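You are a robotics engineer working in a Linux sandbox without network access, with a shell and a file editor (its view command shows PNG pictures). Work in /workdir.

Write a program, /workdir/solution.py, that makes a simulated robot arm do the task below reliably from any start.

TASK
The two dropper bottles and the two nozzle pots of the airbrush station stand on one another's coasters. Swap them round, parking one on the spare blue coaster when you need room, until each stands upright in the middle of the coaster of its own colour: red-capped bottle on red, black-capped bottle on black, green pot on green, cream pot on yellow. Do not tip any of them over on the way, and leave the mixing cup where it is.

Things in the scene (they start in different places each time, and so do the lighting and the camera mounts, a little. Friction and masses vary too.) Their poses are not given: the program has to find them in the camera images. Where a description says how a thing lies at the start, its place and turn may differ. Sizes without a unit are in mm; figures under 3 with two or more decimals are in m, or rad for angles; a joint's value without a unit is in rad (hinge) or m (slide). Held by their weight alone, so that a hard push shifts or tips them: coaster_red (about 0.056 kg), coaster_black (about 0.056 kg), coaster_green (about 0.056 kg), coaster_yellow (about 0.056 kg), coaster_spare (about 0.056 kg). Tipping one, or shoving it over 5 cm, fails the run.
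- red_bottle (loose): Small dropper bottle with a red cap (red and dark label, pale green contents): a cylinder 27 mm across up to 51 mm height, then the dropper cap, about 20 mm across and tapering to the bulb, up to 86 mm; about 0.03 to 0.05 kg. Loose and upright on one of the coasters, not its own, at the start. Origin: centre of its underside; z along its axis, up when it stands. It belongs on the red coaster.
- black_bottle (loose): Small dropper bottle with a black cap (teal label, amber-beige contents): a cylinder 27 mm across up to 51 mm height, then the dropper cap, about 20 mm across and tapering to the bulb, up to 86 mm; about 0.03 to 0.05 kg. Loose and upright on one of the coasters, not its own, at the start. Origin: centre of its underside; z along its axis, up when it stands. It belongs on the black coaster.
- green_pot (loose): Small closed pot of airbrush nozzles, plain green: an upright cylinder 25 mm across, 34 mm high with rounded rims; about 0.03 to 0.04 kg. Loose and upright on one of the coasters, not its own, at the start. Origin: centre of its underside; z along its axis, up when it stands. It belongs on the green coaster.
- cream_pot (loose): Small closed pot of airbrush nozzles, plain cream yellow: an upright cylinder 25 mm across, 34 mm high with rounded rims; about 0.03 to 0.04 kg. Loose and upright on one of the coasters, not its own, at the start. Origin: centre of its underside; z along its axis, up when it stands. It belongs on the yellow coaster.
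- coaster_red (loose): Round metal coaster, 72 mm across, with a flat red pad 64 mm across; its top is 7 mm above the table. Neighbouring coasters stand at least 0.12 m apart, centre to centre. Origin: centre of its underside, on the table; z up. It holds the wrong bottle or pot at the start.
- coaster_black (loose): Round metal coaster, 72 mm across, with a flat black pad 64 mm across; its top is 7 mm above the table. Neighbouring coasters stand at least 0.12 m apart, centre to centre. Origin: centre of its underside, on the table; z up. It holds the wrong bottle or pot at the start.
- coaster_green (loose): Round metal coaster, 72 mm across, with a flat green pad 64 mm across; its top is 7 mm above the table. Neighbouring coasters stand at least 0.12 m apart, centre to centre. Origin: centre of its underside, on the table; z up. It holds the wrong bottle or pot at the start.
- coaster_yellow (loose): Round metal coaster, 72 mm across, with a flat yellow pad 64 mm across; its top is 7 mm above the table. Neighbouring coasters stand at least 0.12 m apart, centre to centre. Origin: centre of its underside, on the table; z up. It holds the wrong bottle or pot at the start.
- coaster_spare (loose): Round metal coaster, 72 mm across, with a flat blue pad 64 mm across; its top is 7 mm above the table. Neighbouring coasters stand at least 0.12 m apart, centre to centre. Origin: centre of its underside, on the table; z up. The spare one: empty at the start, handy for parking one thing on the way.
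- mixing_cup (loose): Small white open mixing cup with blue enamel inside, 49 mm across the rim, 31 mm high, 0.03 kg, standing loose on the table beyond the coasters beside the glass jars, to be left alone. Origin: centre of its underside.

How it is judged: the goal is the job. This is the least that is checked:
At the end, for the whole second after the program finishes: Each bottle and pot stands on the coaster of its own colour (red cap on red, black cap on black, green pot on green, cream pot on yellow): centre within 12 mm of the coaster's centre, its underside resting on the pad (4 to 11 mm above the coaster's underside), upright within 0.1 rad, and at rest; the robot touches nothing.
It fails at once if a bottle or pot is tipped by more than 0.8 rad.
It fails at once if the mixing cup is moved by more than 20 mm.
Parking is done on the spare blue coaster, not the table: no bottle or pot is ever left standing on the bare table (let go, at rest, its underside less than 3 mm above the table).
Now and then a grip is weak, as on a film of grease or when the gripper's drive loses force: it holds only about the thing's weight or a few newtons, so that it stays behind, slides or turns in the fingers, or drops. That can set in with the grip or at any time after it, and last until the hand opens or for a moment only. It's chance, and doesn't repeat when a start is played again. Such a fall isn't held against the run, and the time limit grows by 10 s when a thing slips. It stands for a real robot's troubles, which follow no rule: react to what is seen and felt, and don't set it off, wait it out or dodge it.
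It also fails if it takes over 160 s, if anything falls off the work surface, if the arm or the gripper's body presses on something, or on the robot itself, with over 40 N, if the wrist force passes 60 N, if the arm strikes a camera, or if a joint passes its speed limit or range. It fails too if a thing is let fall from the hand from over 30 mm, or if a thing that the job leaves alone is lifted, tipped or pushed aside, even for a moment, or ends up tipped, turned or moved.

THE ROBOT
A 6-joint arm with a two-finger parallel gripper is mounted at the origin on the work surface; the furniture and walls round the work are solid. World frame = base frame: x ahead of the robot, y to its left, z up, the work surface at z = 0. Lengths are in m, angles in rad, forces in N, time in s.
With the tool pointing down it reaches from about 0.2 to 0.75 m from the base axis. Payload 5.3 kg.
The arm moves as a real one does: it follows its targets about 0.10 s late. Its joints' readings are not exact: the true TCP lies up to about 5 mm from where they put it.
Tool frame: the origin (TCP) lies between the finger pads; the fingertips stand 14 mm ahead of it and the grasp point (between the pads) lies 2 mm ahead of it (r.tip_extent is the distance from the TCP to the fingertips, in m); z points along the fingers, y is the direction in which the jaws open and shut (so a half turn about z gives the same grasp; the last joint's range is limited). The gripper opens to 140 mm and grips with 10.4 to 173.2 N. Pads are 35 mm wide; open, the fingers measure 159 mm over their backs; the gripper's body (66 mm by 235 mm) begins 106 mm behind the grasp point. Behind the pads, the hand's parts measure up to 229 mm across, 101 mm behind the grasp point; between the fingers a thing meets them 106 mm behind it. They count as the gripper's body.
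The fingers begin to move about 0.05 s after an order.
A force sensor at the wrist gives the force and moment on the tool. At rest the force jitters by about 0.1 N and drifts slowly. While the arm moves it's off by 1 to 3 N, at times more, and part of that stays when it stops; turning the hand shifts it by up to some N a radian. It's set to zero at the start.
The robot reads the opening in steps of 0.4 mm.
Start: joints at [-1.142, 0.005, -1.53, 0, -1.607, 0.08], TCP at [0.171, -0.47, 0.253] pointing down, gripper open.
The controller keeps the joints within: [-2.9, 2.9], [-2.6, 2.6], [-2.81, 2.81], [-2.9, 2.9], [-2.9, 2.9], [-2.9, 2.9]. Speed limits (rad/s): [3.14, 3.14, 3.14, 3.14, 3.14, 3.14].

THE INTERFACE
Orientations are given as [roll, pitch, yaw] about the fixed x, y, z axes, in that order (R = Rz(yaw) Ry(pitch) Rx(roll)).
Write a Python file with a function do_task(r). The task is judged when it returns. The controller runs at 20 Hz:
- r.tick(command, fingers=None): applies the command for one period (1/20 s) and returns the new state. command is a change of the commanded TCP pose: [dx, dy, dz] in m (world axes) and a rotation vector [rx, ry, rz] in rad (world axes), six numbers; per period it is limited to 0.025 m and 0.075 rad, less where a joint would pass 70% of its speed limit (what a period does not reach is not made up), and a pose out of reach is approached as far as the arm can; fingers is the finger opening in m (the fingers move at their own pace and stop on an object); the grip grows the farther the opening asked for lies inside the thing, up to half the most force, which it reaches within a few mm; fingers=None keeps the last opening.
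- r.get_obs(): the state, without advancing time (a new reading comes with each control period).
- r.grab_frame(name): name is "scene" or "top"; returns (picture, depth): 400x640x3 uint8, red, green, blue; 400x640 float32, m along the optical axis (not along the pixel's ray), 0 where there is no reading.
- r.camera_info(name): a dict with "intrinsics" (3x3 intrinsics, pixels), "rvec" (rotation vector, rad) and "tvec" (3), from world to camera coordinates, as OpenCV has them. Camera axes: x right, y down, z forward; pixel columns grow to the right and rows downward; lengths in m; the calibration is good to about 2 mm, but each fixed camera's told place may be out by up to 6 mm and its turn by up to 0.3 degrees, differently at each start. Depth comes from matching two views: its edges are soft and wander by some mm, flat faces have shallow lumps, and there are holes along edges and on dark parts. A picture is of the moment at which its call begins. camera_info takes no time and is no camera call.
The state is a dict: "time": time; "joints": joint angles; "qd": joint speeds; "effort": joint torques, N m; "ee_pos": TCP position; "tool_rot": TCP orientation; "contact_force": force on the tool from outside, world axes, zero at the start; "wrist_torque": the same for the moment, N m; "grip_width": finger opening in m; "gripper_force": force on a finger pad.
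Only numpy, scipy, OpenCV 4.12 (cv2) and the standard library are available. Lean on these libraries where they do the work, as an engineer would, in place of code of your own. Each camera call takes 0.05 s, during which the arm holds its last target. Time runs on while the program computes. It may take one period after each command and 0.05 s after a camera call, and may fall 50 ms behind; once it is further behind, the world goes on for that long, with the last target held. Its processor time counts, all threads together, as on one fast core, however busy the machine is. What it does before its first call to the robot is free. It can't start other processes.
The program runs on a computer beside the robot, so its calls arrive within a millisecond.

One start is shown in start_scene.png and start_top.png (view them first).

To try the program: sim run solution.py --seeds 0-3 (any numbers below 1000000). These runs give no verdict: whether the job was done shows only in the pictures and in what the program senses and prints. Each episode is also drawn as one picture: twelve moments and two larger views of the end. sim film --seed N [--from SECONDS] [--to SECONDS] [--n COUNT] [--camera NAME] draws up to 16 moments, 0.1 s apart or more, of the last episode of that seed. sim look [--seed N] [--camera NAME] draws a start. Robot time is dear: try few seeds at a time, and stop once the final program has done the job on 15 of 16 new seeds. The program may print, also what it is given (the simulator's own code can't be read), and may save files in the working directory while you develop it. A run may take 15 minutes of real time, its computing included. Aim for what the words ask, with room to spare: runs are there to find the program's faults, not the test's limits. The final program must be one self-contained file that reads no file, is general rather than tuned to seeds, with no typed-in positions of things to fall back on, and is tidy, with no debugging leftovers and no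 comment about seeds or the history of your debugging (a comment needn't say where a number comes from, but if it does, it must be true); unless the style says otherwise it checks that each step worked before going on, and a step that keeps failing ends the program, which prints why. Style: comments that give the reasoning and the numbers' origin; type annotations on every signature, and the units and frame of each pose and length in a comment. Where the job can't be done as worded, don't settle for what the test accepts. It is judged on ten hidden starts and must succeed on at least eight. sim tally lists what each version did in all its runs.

View /workdir/start_scene.png

View /workdir/start_top.png

```bash
cd /workdir; ls -la; sim --help; sim run --help; nproc; python3 -c "import cv2,scipy,matplotlib;print(cv2.__version__)"
```

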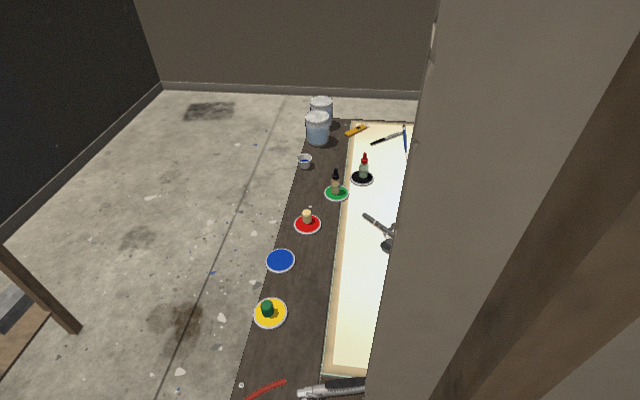

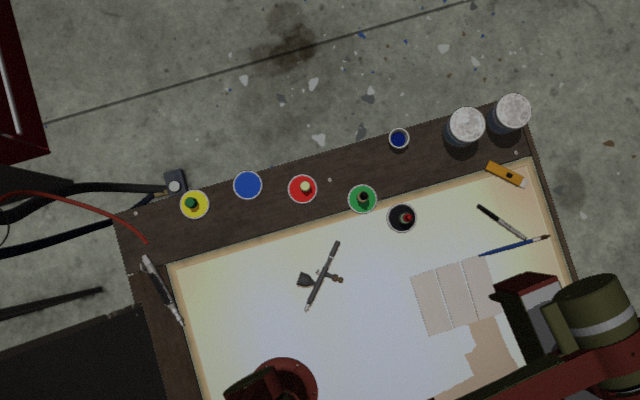

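```text
total 820
drwxr-xr-x  3 agent agent   4096 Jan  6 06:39 .
drwxr-xr-x 23 root  root    4096 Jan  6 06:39 ..
drwxr-xr-x  2 agent agent   4096 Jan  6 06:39 pics
-rw-r--r--  1 agent agent 414927 Jan  1  1970 start_scene.png
-rw-r--r--  1 agent agent 407761 Jan  1  1970 start_top.png
usage: sim [-h] {run,look,film,tally} ...

positional arguments:
  {run,look,film,tally}

options:
  -h, --help            show this help message and exit
usage: sim run [-h] [--seeds SEEDS] [--film] program

positional arguments:
  program

options:
  -h, --help     show this help message and exit
  --seeds SEEDS
  --film
4
Traceback (most recent call last):
  File "<string>", line 1, in <module>
    import cv2,scipy,matplotlib;print(cv2.__version__)
    ^^^^^^^^^^^^^^^^^^^^^^^^^^^
ModuleNotFoundError: No module named 'matplotlib'
```

```bash
cd /workdir; mkdir -p data; cat > cap.py <<'E'
import numpy as np, pickle, os, time
def do_task(r):
    d={}
    for n in ("top","scene"):
        d[n]=[r.grab_frame(n) for _ in range(4)]
        d[n+"_info"]=r.camera_info(n)
    d["obs"]=r.get_obs()
    k=len(os.listdir("data"))
    pickle.dump(d,open(f"data/s{time.time():.3f}.pkl","wb"))
    print(d["top_info"],d["scene_info"],d["obs"],r.tip_extent,[a for a in dir(r) if a[0]!='_'])
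E
time sim run cap.py --seeds 0-5; ls data pics; sim look --help; sim film --help
```

```text
seed 0: ran (1.7 s)
  peaks (forces smoothed over 0.04 s; joint_speed as a share of its limit): {'wrist_N': 0.05, 'joint_speed': 0.0}
  printed:
    {'intrinsics': array([[559.09807033,   0.        , 321.85201689],
           [  0.        , 559.09807033, 195.73203832],
           [  0.        ,   0.        ,   1.        ]]), 'rvec': array([ 2.17941946, -2.17343619,  0.09902873]), 'tvec': array([-0.07760552,  0.48397825,  1.31151898])} {'intrinsics': array([[343.11182479,   0.        , 318.31737251],
           [  0.        , 343.11182479, 199.19125931],
           [  0.        ,   0.        ,   1.        ]]), 'rvec': array([ 0.51862894, -2.69446587,  1.14649938]), 'tvec': array([0.37681467, 0.20816133, 0.68633645])} {'time': 0.4, 'joints': array([-1.14179071e+00,  5.59499590e-03, -1.53024591e+00,  1.48723093e-04,
           -1.60671549e+00,  8.02172090e-02]), 'qd': array([ 0.00070406, -0.0031659 ,  0.00325834,  0.00041372, -0.00194622,
            0.00079322]), 'effort': array([ 3.59666109e-02, -2.87688775e+01,  3.66582890e+01, -1.69953402e+00,
           -5.45726124e-02, -3.03640237e-02]), 'ee_pos': array([ 0.17085464, -0.46962913,  0.25203185]), 'tool_rot': array([-3.14152172e+00,  9.72551025e-04, -1.22200262e+00]), 'contact_force': array([0.04387066, 0.0439506 , 0.00632352]), 'wrist_torque': array([ 0.00071304, -0.000534  ,  0.000577  ]), 'gripper_force': 0.0, 'grip_width': 0.140481} 0.014 ['PlanningError', 'camera_info', 'get_obs', 'grab_frame', 'tick', 'tip_extent']
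seed 1: ran (1.7 s)
  peaks (forces smoothed over 0.04 s; joint_speed as a share of its limit): {'wrist_N': 0.05, 'joint_speed': 0.0}
  printed:
    {'intrinsics': array([[559.09807033,   0.        , 321.85201689],
           [  0.        , 559.09807033, 195.73203832],
           [  0.        ,   0.        ,   1.        ]]), 'rvec': array([ 2.17028523, -2.21216293,  0.07753332]), 'tvec': array([-0.08511895,  0.45293507,  1.31810547])} {'intrinsics': array([[343.11182479,   0.        , 318.31737251],
           [  0.        , 343.11182479, 199.19125931],
           [  0.        ,   0.        ,   1.        ]]), 'rvec': array([ 0.60931762, -2.67095999,  1.13024872]), 'tvec': array([0.41200361, 0.21885582, 0.68295398])} {'time': 0.4, 'joints': array([-1.14178686e+00,  5.59959680e-03, -1.53022488e+00,  1.60886487e-04,
           -1.60669927e+00,  8.02017273e-02]), 'qd': array([ 1.05451434e-04, -2.81333883e-04,  6.72204307e-04, -5.92908555e-05,
           -4.79153718e-03, -2.00153614e-03]), 'effort': array([ 7.53165219e-02, -2.88006021e+01,  3.67081895e+01, -1.62265796e+00,
           -3.04464523e-02,  1.93916433e-02]), 'ee_pos': array([ 0.17086732, -0.46964011,  0.25203932]), 'tool_rot': array([-3.14150698e+00,  9.40985048e-04, -1.22198284e+00]), 'contact_force': array([ 0.10706617,  0.01537904, -0.05803184]), 'wrist_torque': array([ 0.00101036,  0.00103032, -0.00714622]), 'gripper_force': 0.0, 'grip_width': 0.140481} 0.014 ['PlanningError', 'camera_info', 'get_obs', 'grab_frame', 'tick', 'tip_extent']
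seed 2: ran (1.7 s)
  peaks (forces smoothed over 0.04 s; joint_speed as a share of its limit): {'wrist_N': 0.05, 'joint_speed': 0.0}
  printed:
    {'intrinsics': array([[559.09807033,   0.        , 321.85201689],
           [  0.        , 559.09807033, 195.73203832],
           [  0.        ,   0.        ,   1.        ]]), 'rvec': array([ 2.14284374, -2.20723413,  0.08947929]), 'tvec': array([-0.07476115,  0.47095341,  1.33881025])} {'intrinsics': array([[343.11182479,   0.        , 318.31737251],
           [  0.        , 343.11182479, 199.19125931],
           [  0.        ,   0.        ,   1.        ]]), 'rvec': array([ 0.59318406, -2.68498788,  1.13544377]), 'tvec': array([0.37630946, 0.22467327, 0.68778036])} {'time': 0.4, 'joints': array([-1.14181280e+00,  5.60227593e-03, -1.53023869e+00,  1.65164642e-04,
           -1.60668330e+00,  8.02083968e-02]), 'qd': array([ 0.00038983, -0.00158594,  0.00290735, -0.00010735,  0.00107898,
            0.00030889]), 'effort': array([-8.02028334e-03, -2.87590042e+01,  3.66852953e+01, -1.61362260e+00,
           -2.13114835e-02,  2.24598760e-02]), 'ee_pos': array([ 0.17085723, -0.46964485,  0.2520309 ]), 'tool_rot': array([-3.14150276e+00,  9.41840982e-04, -1.22201530e+00]), 'contact_force': array([ 0.0976041 , -0.05930141, -0.00671222]), 'wrist_torque': array([0.00225209, 0.00090578, 0.00410362]), 'gripper_force': 0.0, 'grip_width': 0.140481} 0.014 ['PlanningError', 'camera_info', 'get_obs', 'grab_frame', 'tick', 'tip_extent']
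seed 3: ran (1.7 s)
  peaks (forces smoothed over 0.04 s; joint_speed as a share of its limit): {'wrist_N': 0.05, 'joint_speed': 0.0}
  printed:
    {'intrinsics': array([[559.09807033,   0.        , 321.85201689],
           [  0.        , 559.09807033, 195.73203832],
           [  0.        ,   0.        ,   1.        ]]), 'rvec': array([ 2.16923918, -2.19679213,  0.07580462]), 'tvec': array([-0.08363746,  0.46573948,  1.33901955])} {'intrinsics': array([[343.11182479,   0.        , 318.31737251],
           [  0.        , 343.11182479, 199.19125931],
           [  0.        ,   0.        ,   1.        ]]), 'rvec': array([ 0.62245831, -2.68462955,  1.14004895]), 'tvec': array([0.38558206, 0.23102938, 0.69530913])} {'time': 0.4, 'joints': array([-1.14180876e+00,  5.60603743e-03, -1.53025828e+00,  1.45771220e-04,
           -1.60669526e+00,  8.02073471e-02]), 'qd': array([ 1.20125224e-03, -9.37471379e-05, -1.05447748e-03,  2.28073714e-03,
           -1.91671706e-03, -1.61351689e-03]), 'effort': array([ -0.04169148, -28.67818707,  36.67614894,  -1.62205696,
            -0.05512457,  -0.07311964]), 'ee_pos': array([ 0.17084649, -0.46963587,  0.25202037]), 'tool_rot': array([-3.14152491e+00,  9.75488189e-04, -1.22201091e+00]), 'contact_force': array([-0.01975822, -0.06286706, -0.02669248]), 'wrist_torque': array([-0.00072209, -0.00220365, -0.00338475]), 'gripper_force': 0.0, 'grip_width': 0.140481} 0.014 ['PlanningError', 'camera_info', 'get_obs', 'grab_frame', 'tick', 'tip_extent']
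seed 4: ran (1.7 s)
  peaks (forces smoothed over 0.04 s; joint_speed as a share of its limit): {'wrist_N': 0.05, 'joint_speed': 0.0}
  printed:
    {'intrinsics': array([[559.09807033,   0.        , 321.85201689],
           [  0.        , 559.09807033, 195.73203832],
           [  0.        ,   0.        ,   1.        ]]), 'rvec': array([ 2.14214078, -2.21317532,  0.10756457]), 'tvec': array([-0.08232175,  0.49100897,  1.30180684])} {'intrinsics': array([[343.11182479,   0.        , 318.31737251],
           [  0.        , 343.11182479, 199.19125931],
           [  0.        ,   0.        ,   1.        ]]), 'rvec': array([ 0.59528439, -2.69066947,  1.13541511]), 'tvec': array([0.39654232, 0.2256063 , 0.71094117])} {'time': 0.4, 'joints': array([-1.14180716e+00,  5.59073281e-03, -1.53024470e+00,  1.65559513e-04,
           -1.60669316e+00,  8.02088955e-02]), 'qd': array([ 0.00094202,  0.00190067,  0.00307458, -0.00199302, -0.0032356 ,
            0.00112808]), 'effort': array([-3.51875126e-03, -2.87689170e+01,  3.66913246e+01, -1.64840908e+00,
           -2.10479691e-02, -7.13818386e-03]), 'ee_pos': array([ 0.17085733, -0.46963792,  0.25203365]), 'tool_rot': array([-3.14150272e+00,  9.46183738e-04, -1.22201015e+00]), 'contact_force': array([ 0.03409212, -0.02662807,  0.00787806]), 'wrist_torque': array([-0.00044922, -0.00338785,  0.01003809]), 'gripper_force': 0.0, 'grip_width': 0.140481} 0.014 ['PlanningError', 'camera_info', 'get_obs', 'grab_frame', 'tick', 'tip_extent']
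seed 5: ran (1.7 s)
  peaks (forces smoothed over 0.04 s; joint_speed as a share of its limit): {'wrist_N': 0.05, 'joint_speed': 0.0}
  printed:
    {'intrinsics': array([[559.09807033,   0.        , 321.85201689],
           [  0.        , 559.09807033, 195.73203832],
           [  0.        ,   0.        ,   1.        ]]), 'rvec': array([ 2.15132468, -2.1942098 ,  0.10916718]), 'tvec': array([-0.08262822,  0.47503833,  1.33166885])} {'intrinsics': array([[343.11182479,   0.        , 318.31737251],
           [  0.        , 343.11182479, 199.19125931],
           [  0.        ,   0.        ,   1.        ]]), 'rvec': array([ 0.60115227, -2.63932903,  1.17457212]), 'tvec': array([0.411348  , 0.23422644, 0.68062625])} {'time': 0.4, 'joints': array([-1.14180321e+00,  5.62353791e-03, -1.53024027e+00,  1.77048406e-04,
           -1.60670959e+00,  8.01923184e-02]), 'qd': array([ 0.00224589, -0.0012925 , -0.00098435, -0.00072547, -0.0008628 ,
           -0.00204764]), 'effort': array([-2.95180078e-02, -2.87679110e+01,  3.66953970e+01, -1.71977610e+00,
           -1.09819282e-01,  4.43404213e-02]), 'ee_pos': array([ 0.17086142, -0.46963069,  0.25201888]), 'tool_rot': array([-3.14149485e+00,  9.91765155e-04, -1.22198921e+00]), 'contact_force': array([ 0.06259401, -0.00319522, -0.03868441]), 'wrist_torque': array([0.0003713 , 0.00332392, 0.00450911]), 'gripper_force': 0.0, 'grip_width': 0.140481} 0.014 ['PlanningError', 'camera_info', 'get_obs', 'grab_frame', 'tick', 'tip_extent']
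6 run
data:
s1799217623.817.pkl
s1799217623.825.pkl
s1799217623.844.pkl
s1799217624.037.pkl
s1799217631.580.pkl
s1799217631.860.pkl

pics:
usage: sim look [-h] [--seed SEED] [--camera CAMERA]

options:
  -h, --help       show this help message and exit
  --seed SEED
  --camera CAMERA
usage: sim film [-h] [--seed SEED] [--from START] [--to STOP] [--n N]
                [--camera CAMERA]

options:
  -h, --help       show this help message and exit
  --seed SEED
  --from START
  --to STOP
  --n N
  --camera CAMERA

real	0m18.873s
user	0m0.039s
sys	0m0.000s
```

```bash
cd /workdir; cat > v.py <<'E'
import numpy as np,cv2,pickle,glob
fs=sorted(glob.glob('data/s*.pkl'))
def ortho(img,info,z=0.007,res=0.001):
    K=info['intrinsics'];R=cv2.Rodrigues(info['rvec'])[0];t=info['tvec']
    xs=np.arange(0.7,0.25,-res);ys=np.arange(0.45,-0.45,-res)
    Y,X=np.meshgrid(ys,xs);P=np.stack([X,Y,np.full_like(X,z)],-1)@R.T+t
    uv=P@K.T;uv=(uv[...,:2]/uv[...,2:]).astype(np.float32)
    return cv2.remap(img,uv[...,0],uv[...,1],cv2.INTER_CUBIC)
T=[];S=[]
for f in fs:
    d=pickle.load(open(f,'rb'))
    for n in('top','scene'):
        i=d[n+'_info'];R=cv2.Rodrigues(i['rvec'])[0];print(n,-R.T@i['tvec'])
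    T.append(ortho(d['top'][0][0],d['top_info']));S.append(d['scene'][0][0])
cv2.imwrite('o.png',np.vstack([np.hstack(T[i:i+2]) for i in(0,2,4)])[...,::-1])
cv2.imwrite('s.png',np.vstack([np.hstack([cv2.resize(s[90:370,200:460],None,fx=2.3,fy=2.3,interpolation=cv2.INTER_CUBIC) for s in S[i:i+3]]) for i in(0,3)])[...,::-1])
E
python3 v.py
```

View /workdir/o.png

View /workdir/s.png

```text
top [ 0.35125253 -0.09255338  1.37399227]
scene [0.20052995 0.46420826 0.63986494]
top [ 0.36650284 -0.0929795   1.36890918]
scene [0.21008293 0.47588439 0.64412895]
top [ 0.36520438 -0.07433822  1.34960705]
scene [0.20519491 0.46450822 0.63127278]
top [ 0.36498061 -0.08502881  1.3451233 ]
scene [0.22136601 0.48289306 0.63394192]
top [ 0.34158981 -0.08663756  1.37172924]
scene [0.21209766 0.492168   0.63253975]
top [ 0.36717068 -0.08682208  1.34172104]
scene [0.21657109 0.48669403 0.65559686]
```

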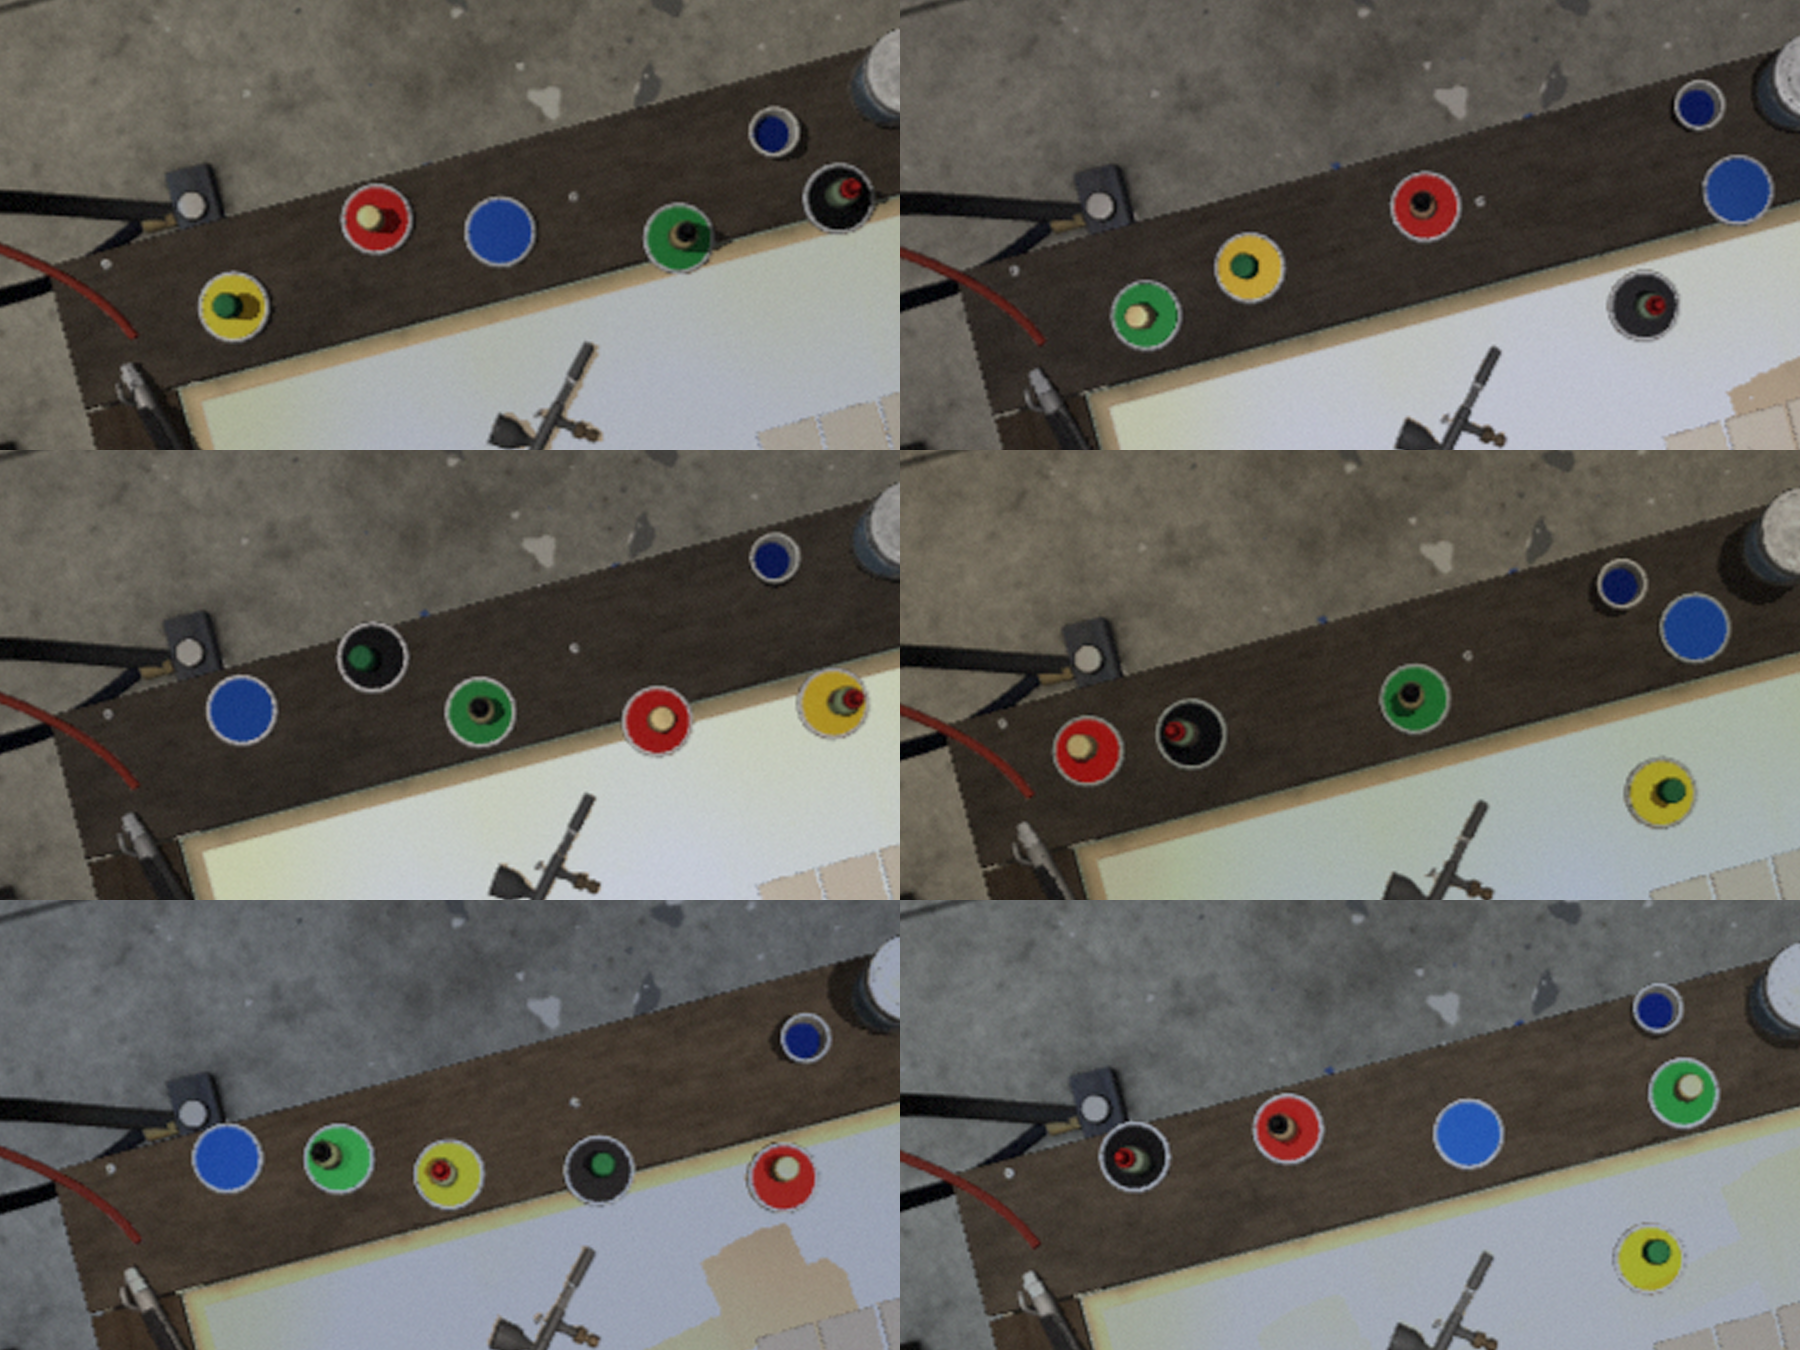

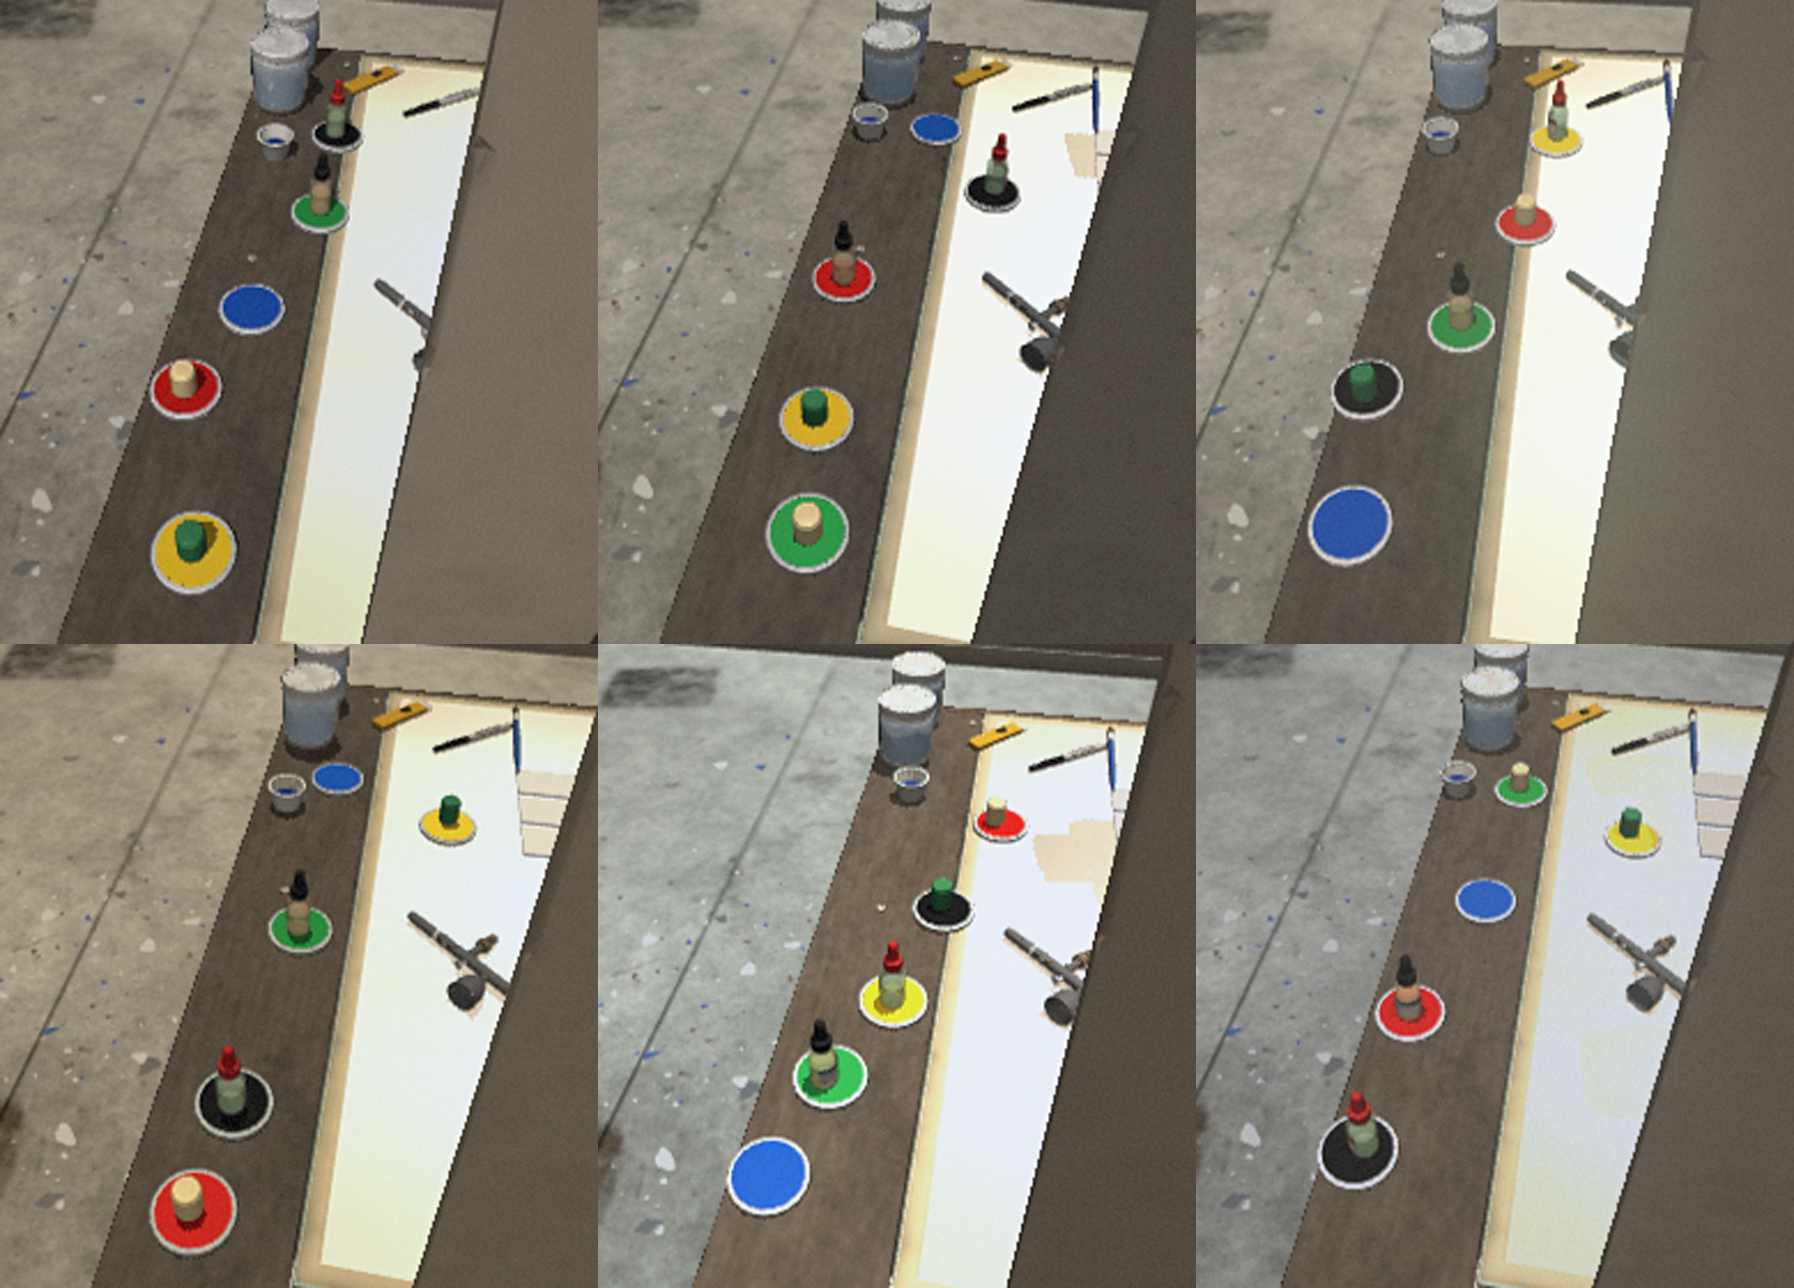

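```bash
cd /workdir; cat > v2.py <<'E'
import numpy as np,cv2,pickle,glob
fs=sorted(glob.glob('data/s*.pkl'))
def cloud(dep,info):
    K=info['intrinsics'];R=cv2.Rodrigues(info['rvec'])[0];t=info['tvec']
    v,u=np.mgrid[:400,:640]
    P=np.stack([(u-K[0,2])/K[0,0]*dep,(v-K[1,2])/K[1,1]*dep,dep],-1)
    return (P-t)@R
rows=[]
for f in fs[:3]:
    d=pickle.load(open(f,'rb'))
    row=[]
    for n,sl,s in(('top',np.s_[80:280,150:550],2.4),('scene',np.s_[90:370,200:460],480/280)):
        dep=d[n][0][1];Z=cloud(dep,d[n+'_info'])[...,2]
        im=cv2.applyColorMap(np.clip((Z+0.02)/0.13*255,0,255).astype(np.uint8),cv2.COLORMAP_TURBO);im[dep==0]=0
        row.append(cv2.resize(im[sl],None,fx=s,fy=s,interpolation=cv2.INTER_NEAREST))
        D=np.array([x[1] for x in d[n]]);ok=(D>0).all(0)&(abs(Z)<0.01)
        I=np.array([x[0] for x in d[n]]).astype(float)
        print(n,'temporal sd',np.median(D.std(0)[ok]),'z',np.percentile(Z[ok],[5,25,50,75,95]),'img sd',I.std(0).mean(), 'maxz',Z[dep>0].max())
    rows.append(np.hstack(row))
cv2.imwrite('o.png',np.vstack(rows))
d=pickle.load(open(fs[0],'rb'))
ims=[]
for n in('top','scene'):
    dep=d[n][0][1];Z=cloud(dep,d[n+'_info'])[...,2]
    im=cv2.applyColorMap(np.clip((Z+0.05)/0.8*255,0,255).astype(np.uint8),cv2.COLORMAP_TURBO);im[dep==0]=0
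    ims.append(np.vstack([im,d[n][0][0][...,::-1]]))
cv2.imwrite('s.png',np.hstack(ims))
P=cloud(d['scene'][0][1],d['scene_info'])
for u in(440,480,520,560,600):print([P[v,u].round(2).tolist() for v in(20,200,380)])
P=cloud(d['top'][0][1],d['top_info']);print(P[127,465],P[110,512])
E
python3 v2.py
```

View /workdir/o.png

View /workdir/s.png

```text
top temporal sd 0.0022333856 z [-0.00161509  0.00160884  0.00377659  0.00591335  0.00863293] img sd 1.6691259309309026 maxz 0.7134978903830866
scene temporal sd 0.001116372 z [-0.00876041 -0.00692046 -0.00562556 -0.00429095  0.00182943] img sd 1.888411045293722 maxz 0.6129741898308664
top temporal sd 0.0022476532 z [-0.00642056 -0.00308865 -0.00069263  0.00189278  0.0060877 ] img sd 1.649790202092252 maxz 0.7135087260994514
scene temporal sd 0.0011444318 z [-0.0021826  -0.00055341  0.00058284  0.00188202  0.00670933] img sd 1.907587968896425 maxz 0.6166776626407836
top temporal sd 0.0021915874 z [-0.00388227 -0.00076774  0.00139885  0.00364212  0.00714143] img sd 1.6213858797659186 maxz 0.7090101053003888
scene temporal sd 0.0011127103 z [-0.00323137 -0.00066602  0.00089511  0.0022796   0.00709227] img sd 1.7658712489970967 maxz 0.6017569777861168
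[[0.22, 0.34, 0.6], [0.2, 0.34, 0.53], [0.2, 0.46, 0.64]]
[[0.2, 0.34, 0.6], [0.18, 0.33, 0.53], [0.14, 0.36, 0.42]]
[[0.19, 0.33, 0.61], [0.17, 0.33, 0.53], [0.14, 0.37, 0.47]]
[[0.18, 0.33, 0.61], [0.15, 0.32, 0.54], [0.13, 0.37, 0.48]]
[[0.17, 0.33, 0.61], [0.15, 0.34, 0.55], [0.12, 0.37, 0.49]]
[ 0.60964886 -0.42223228  0.10638848] [ 0.64769138 -0.53477296  0.09916306]
```

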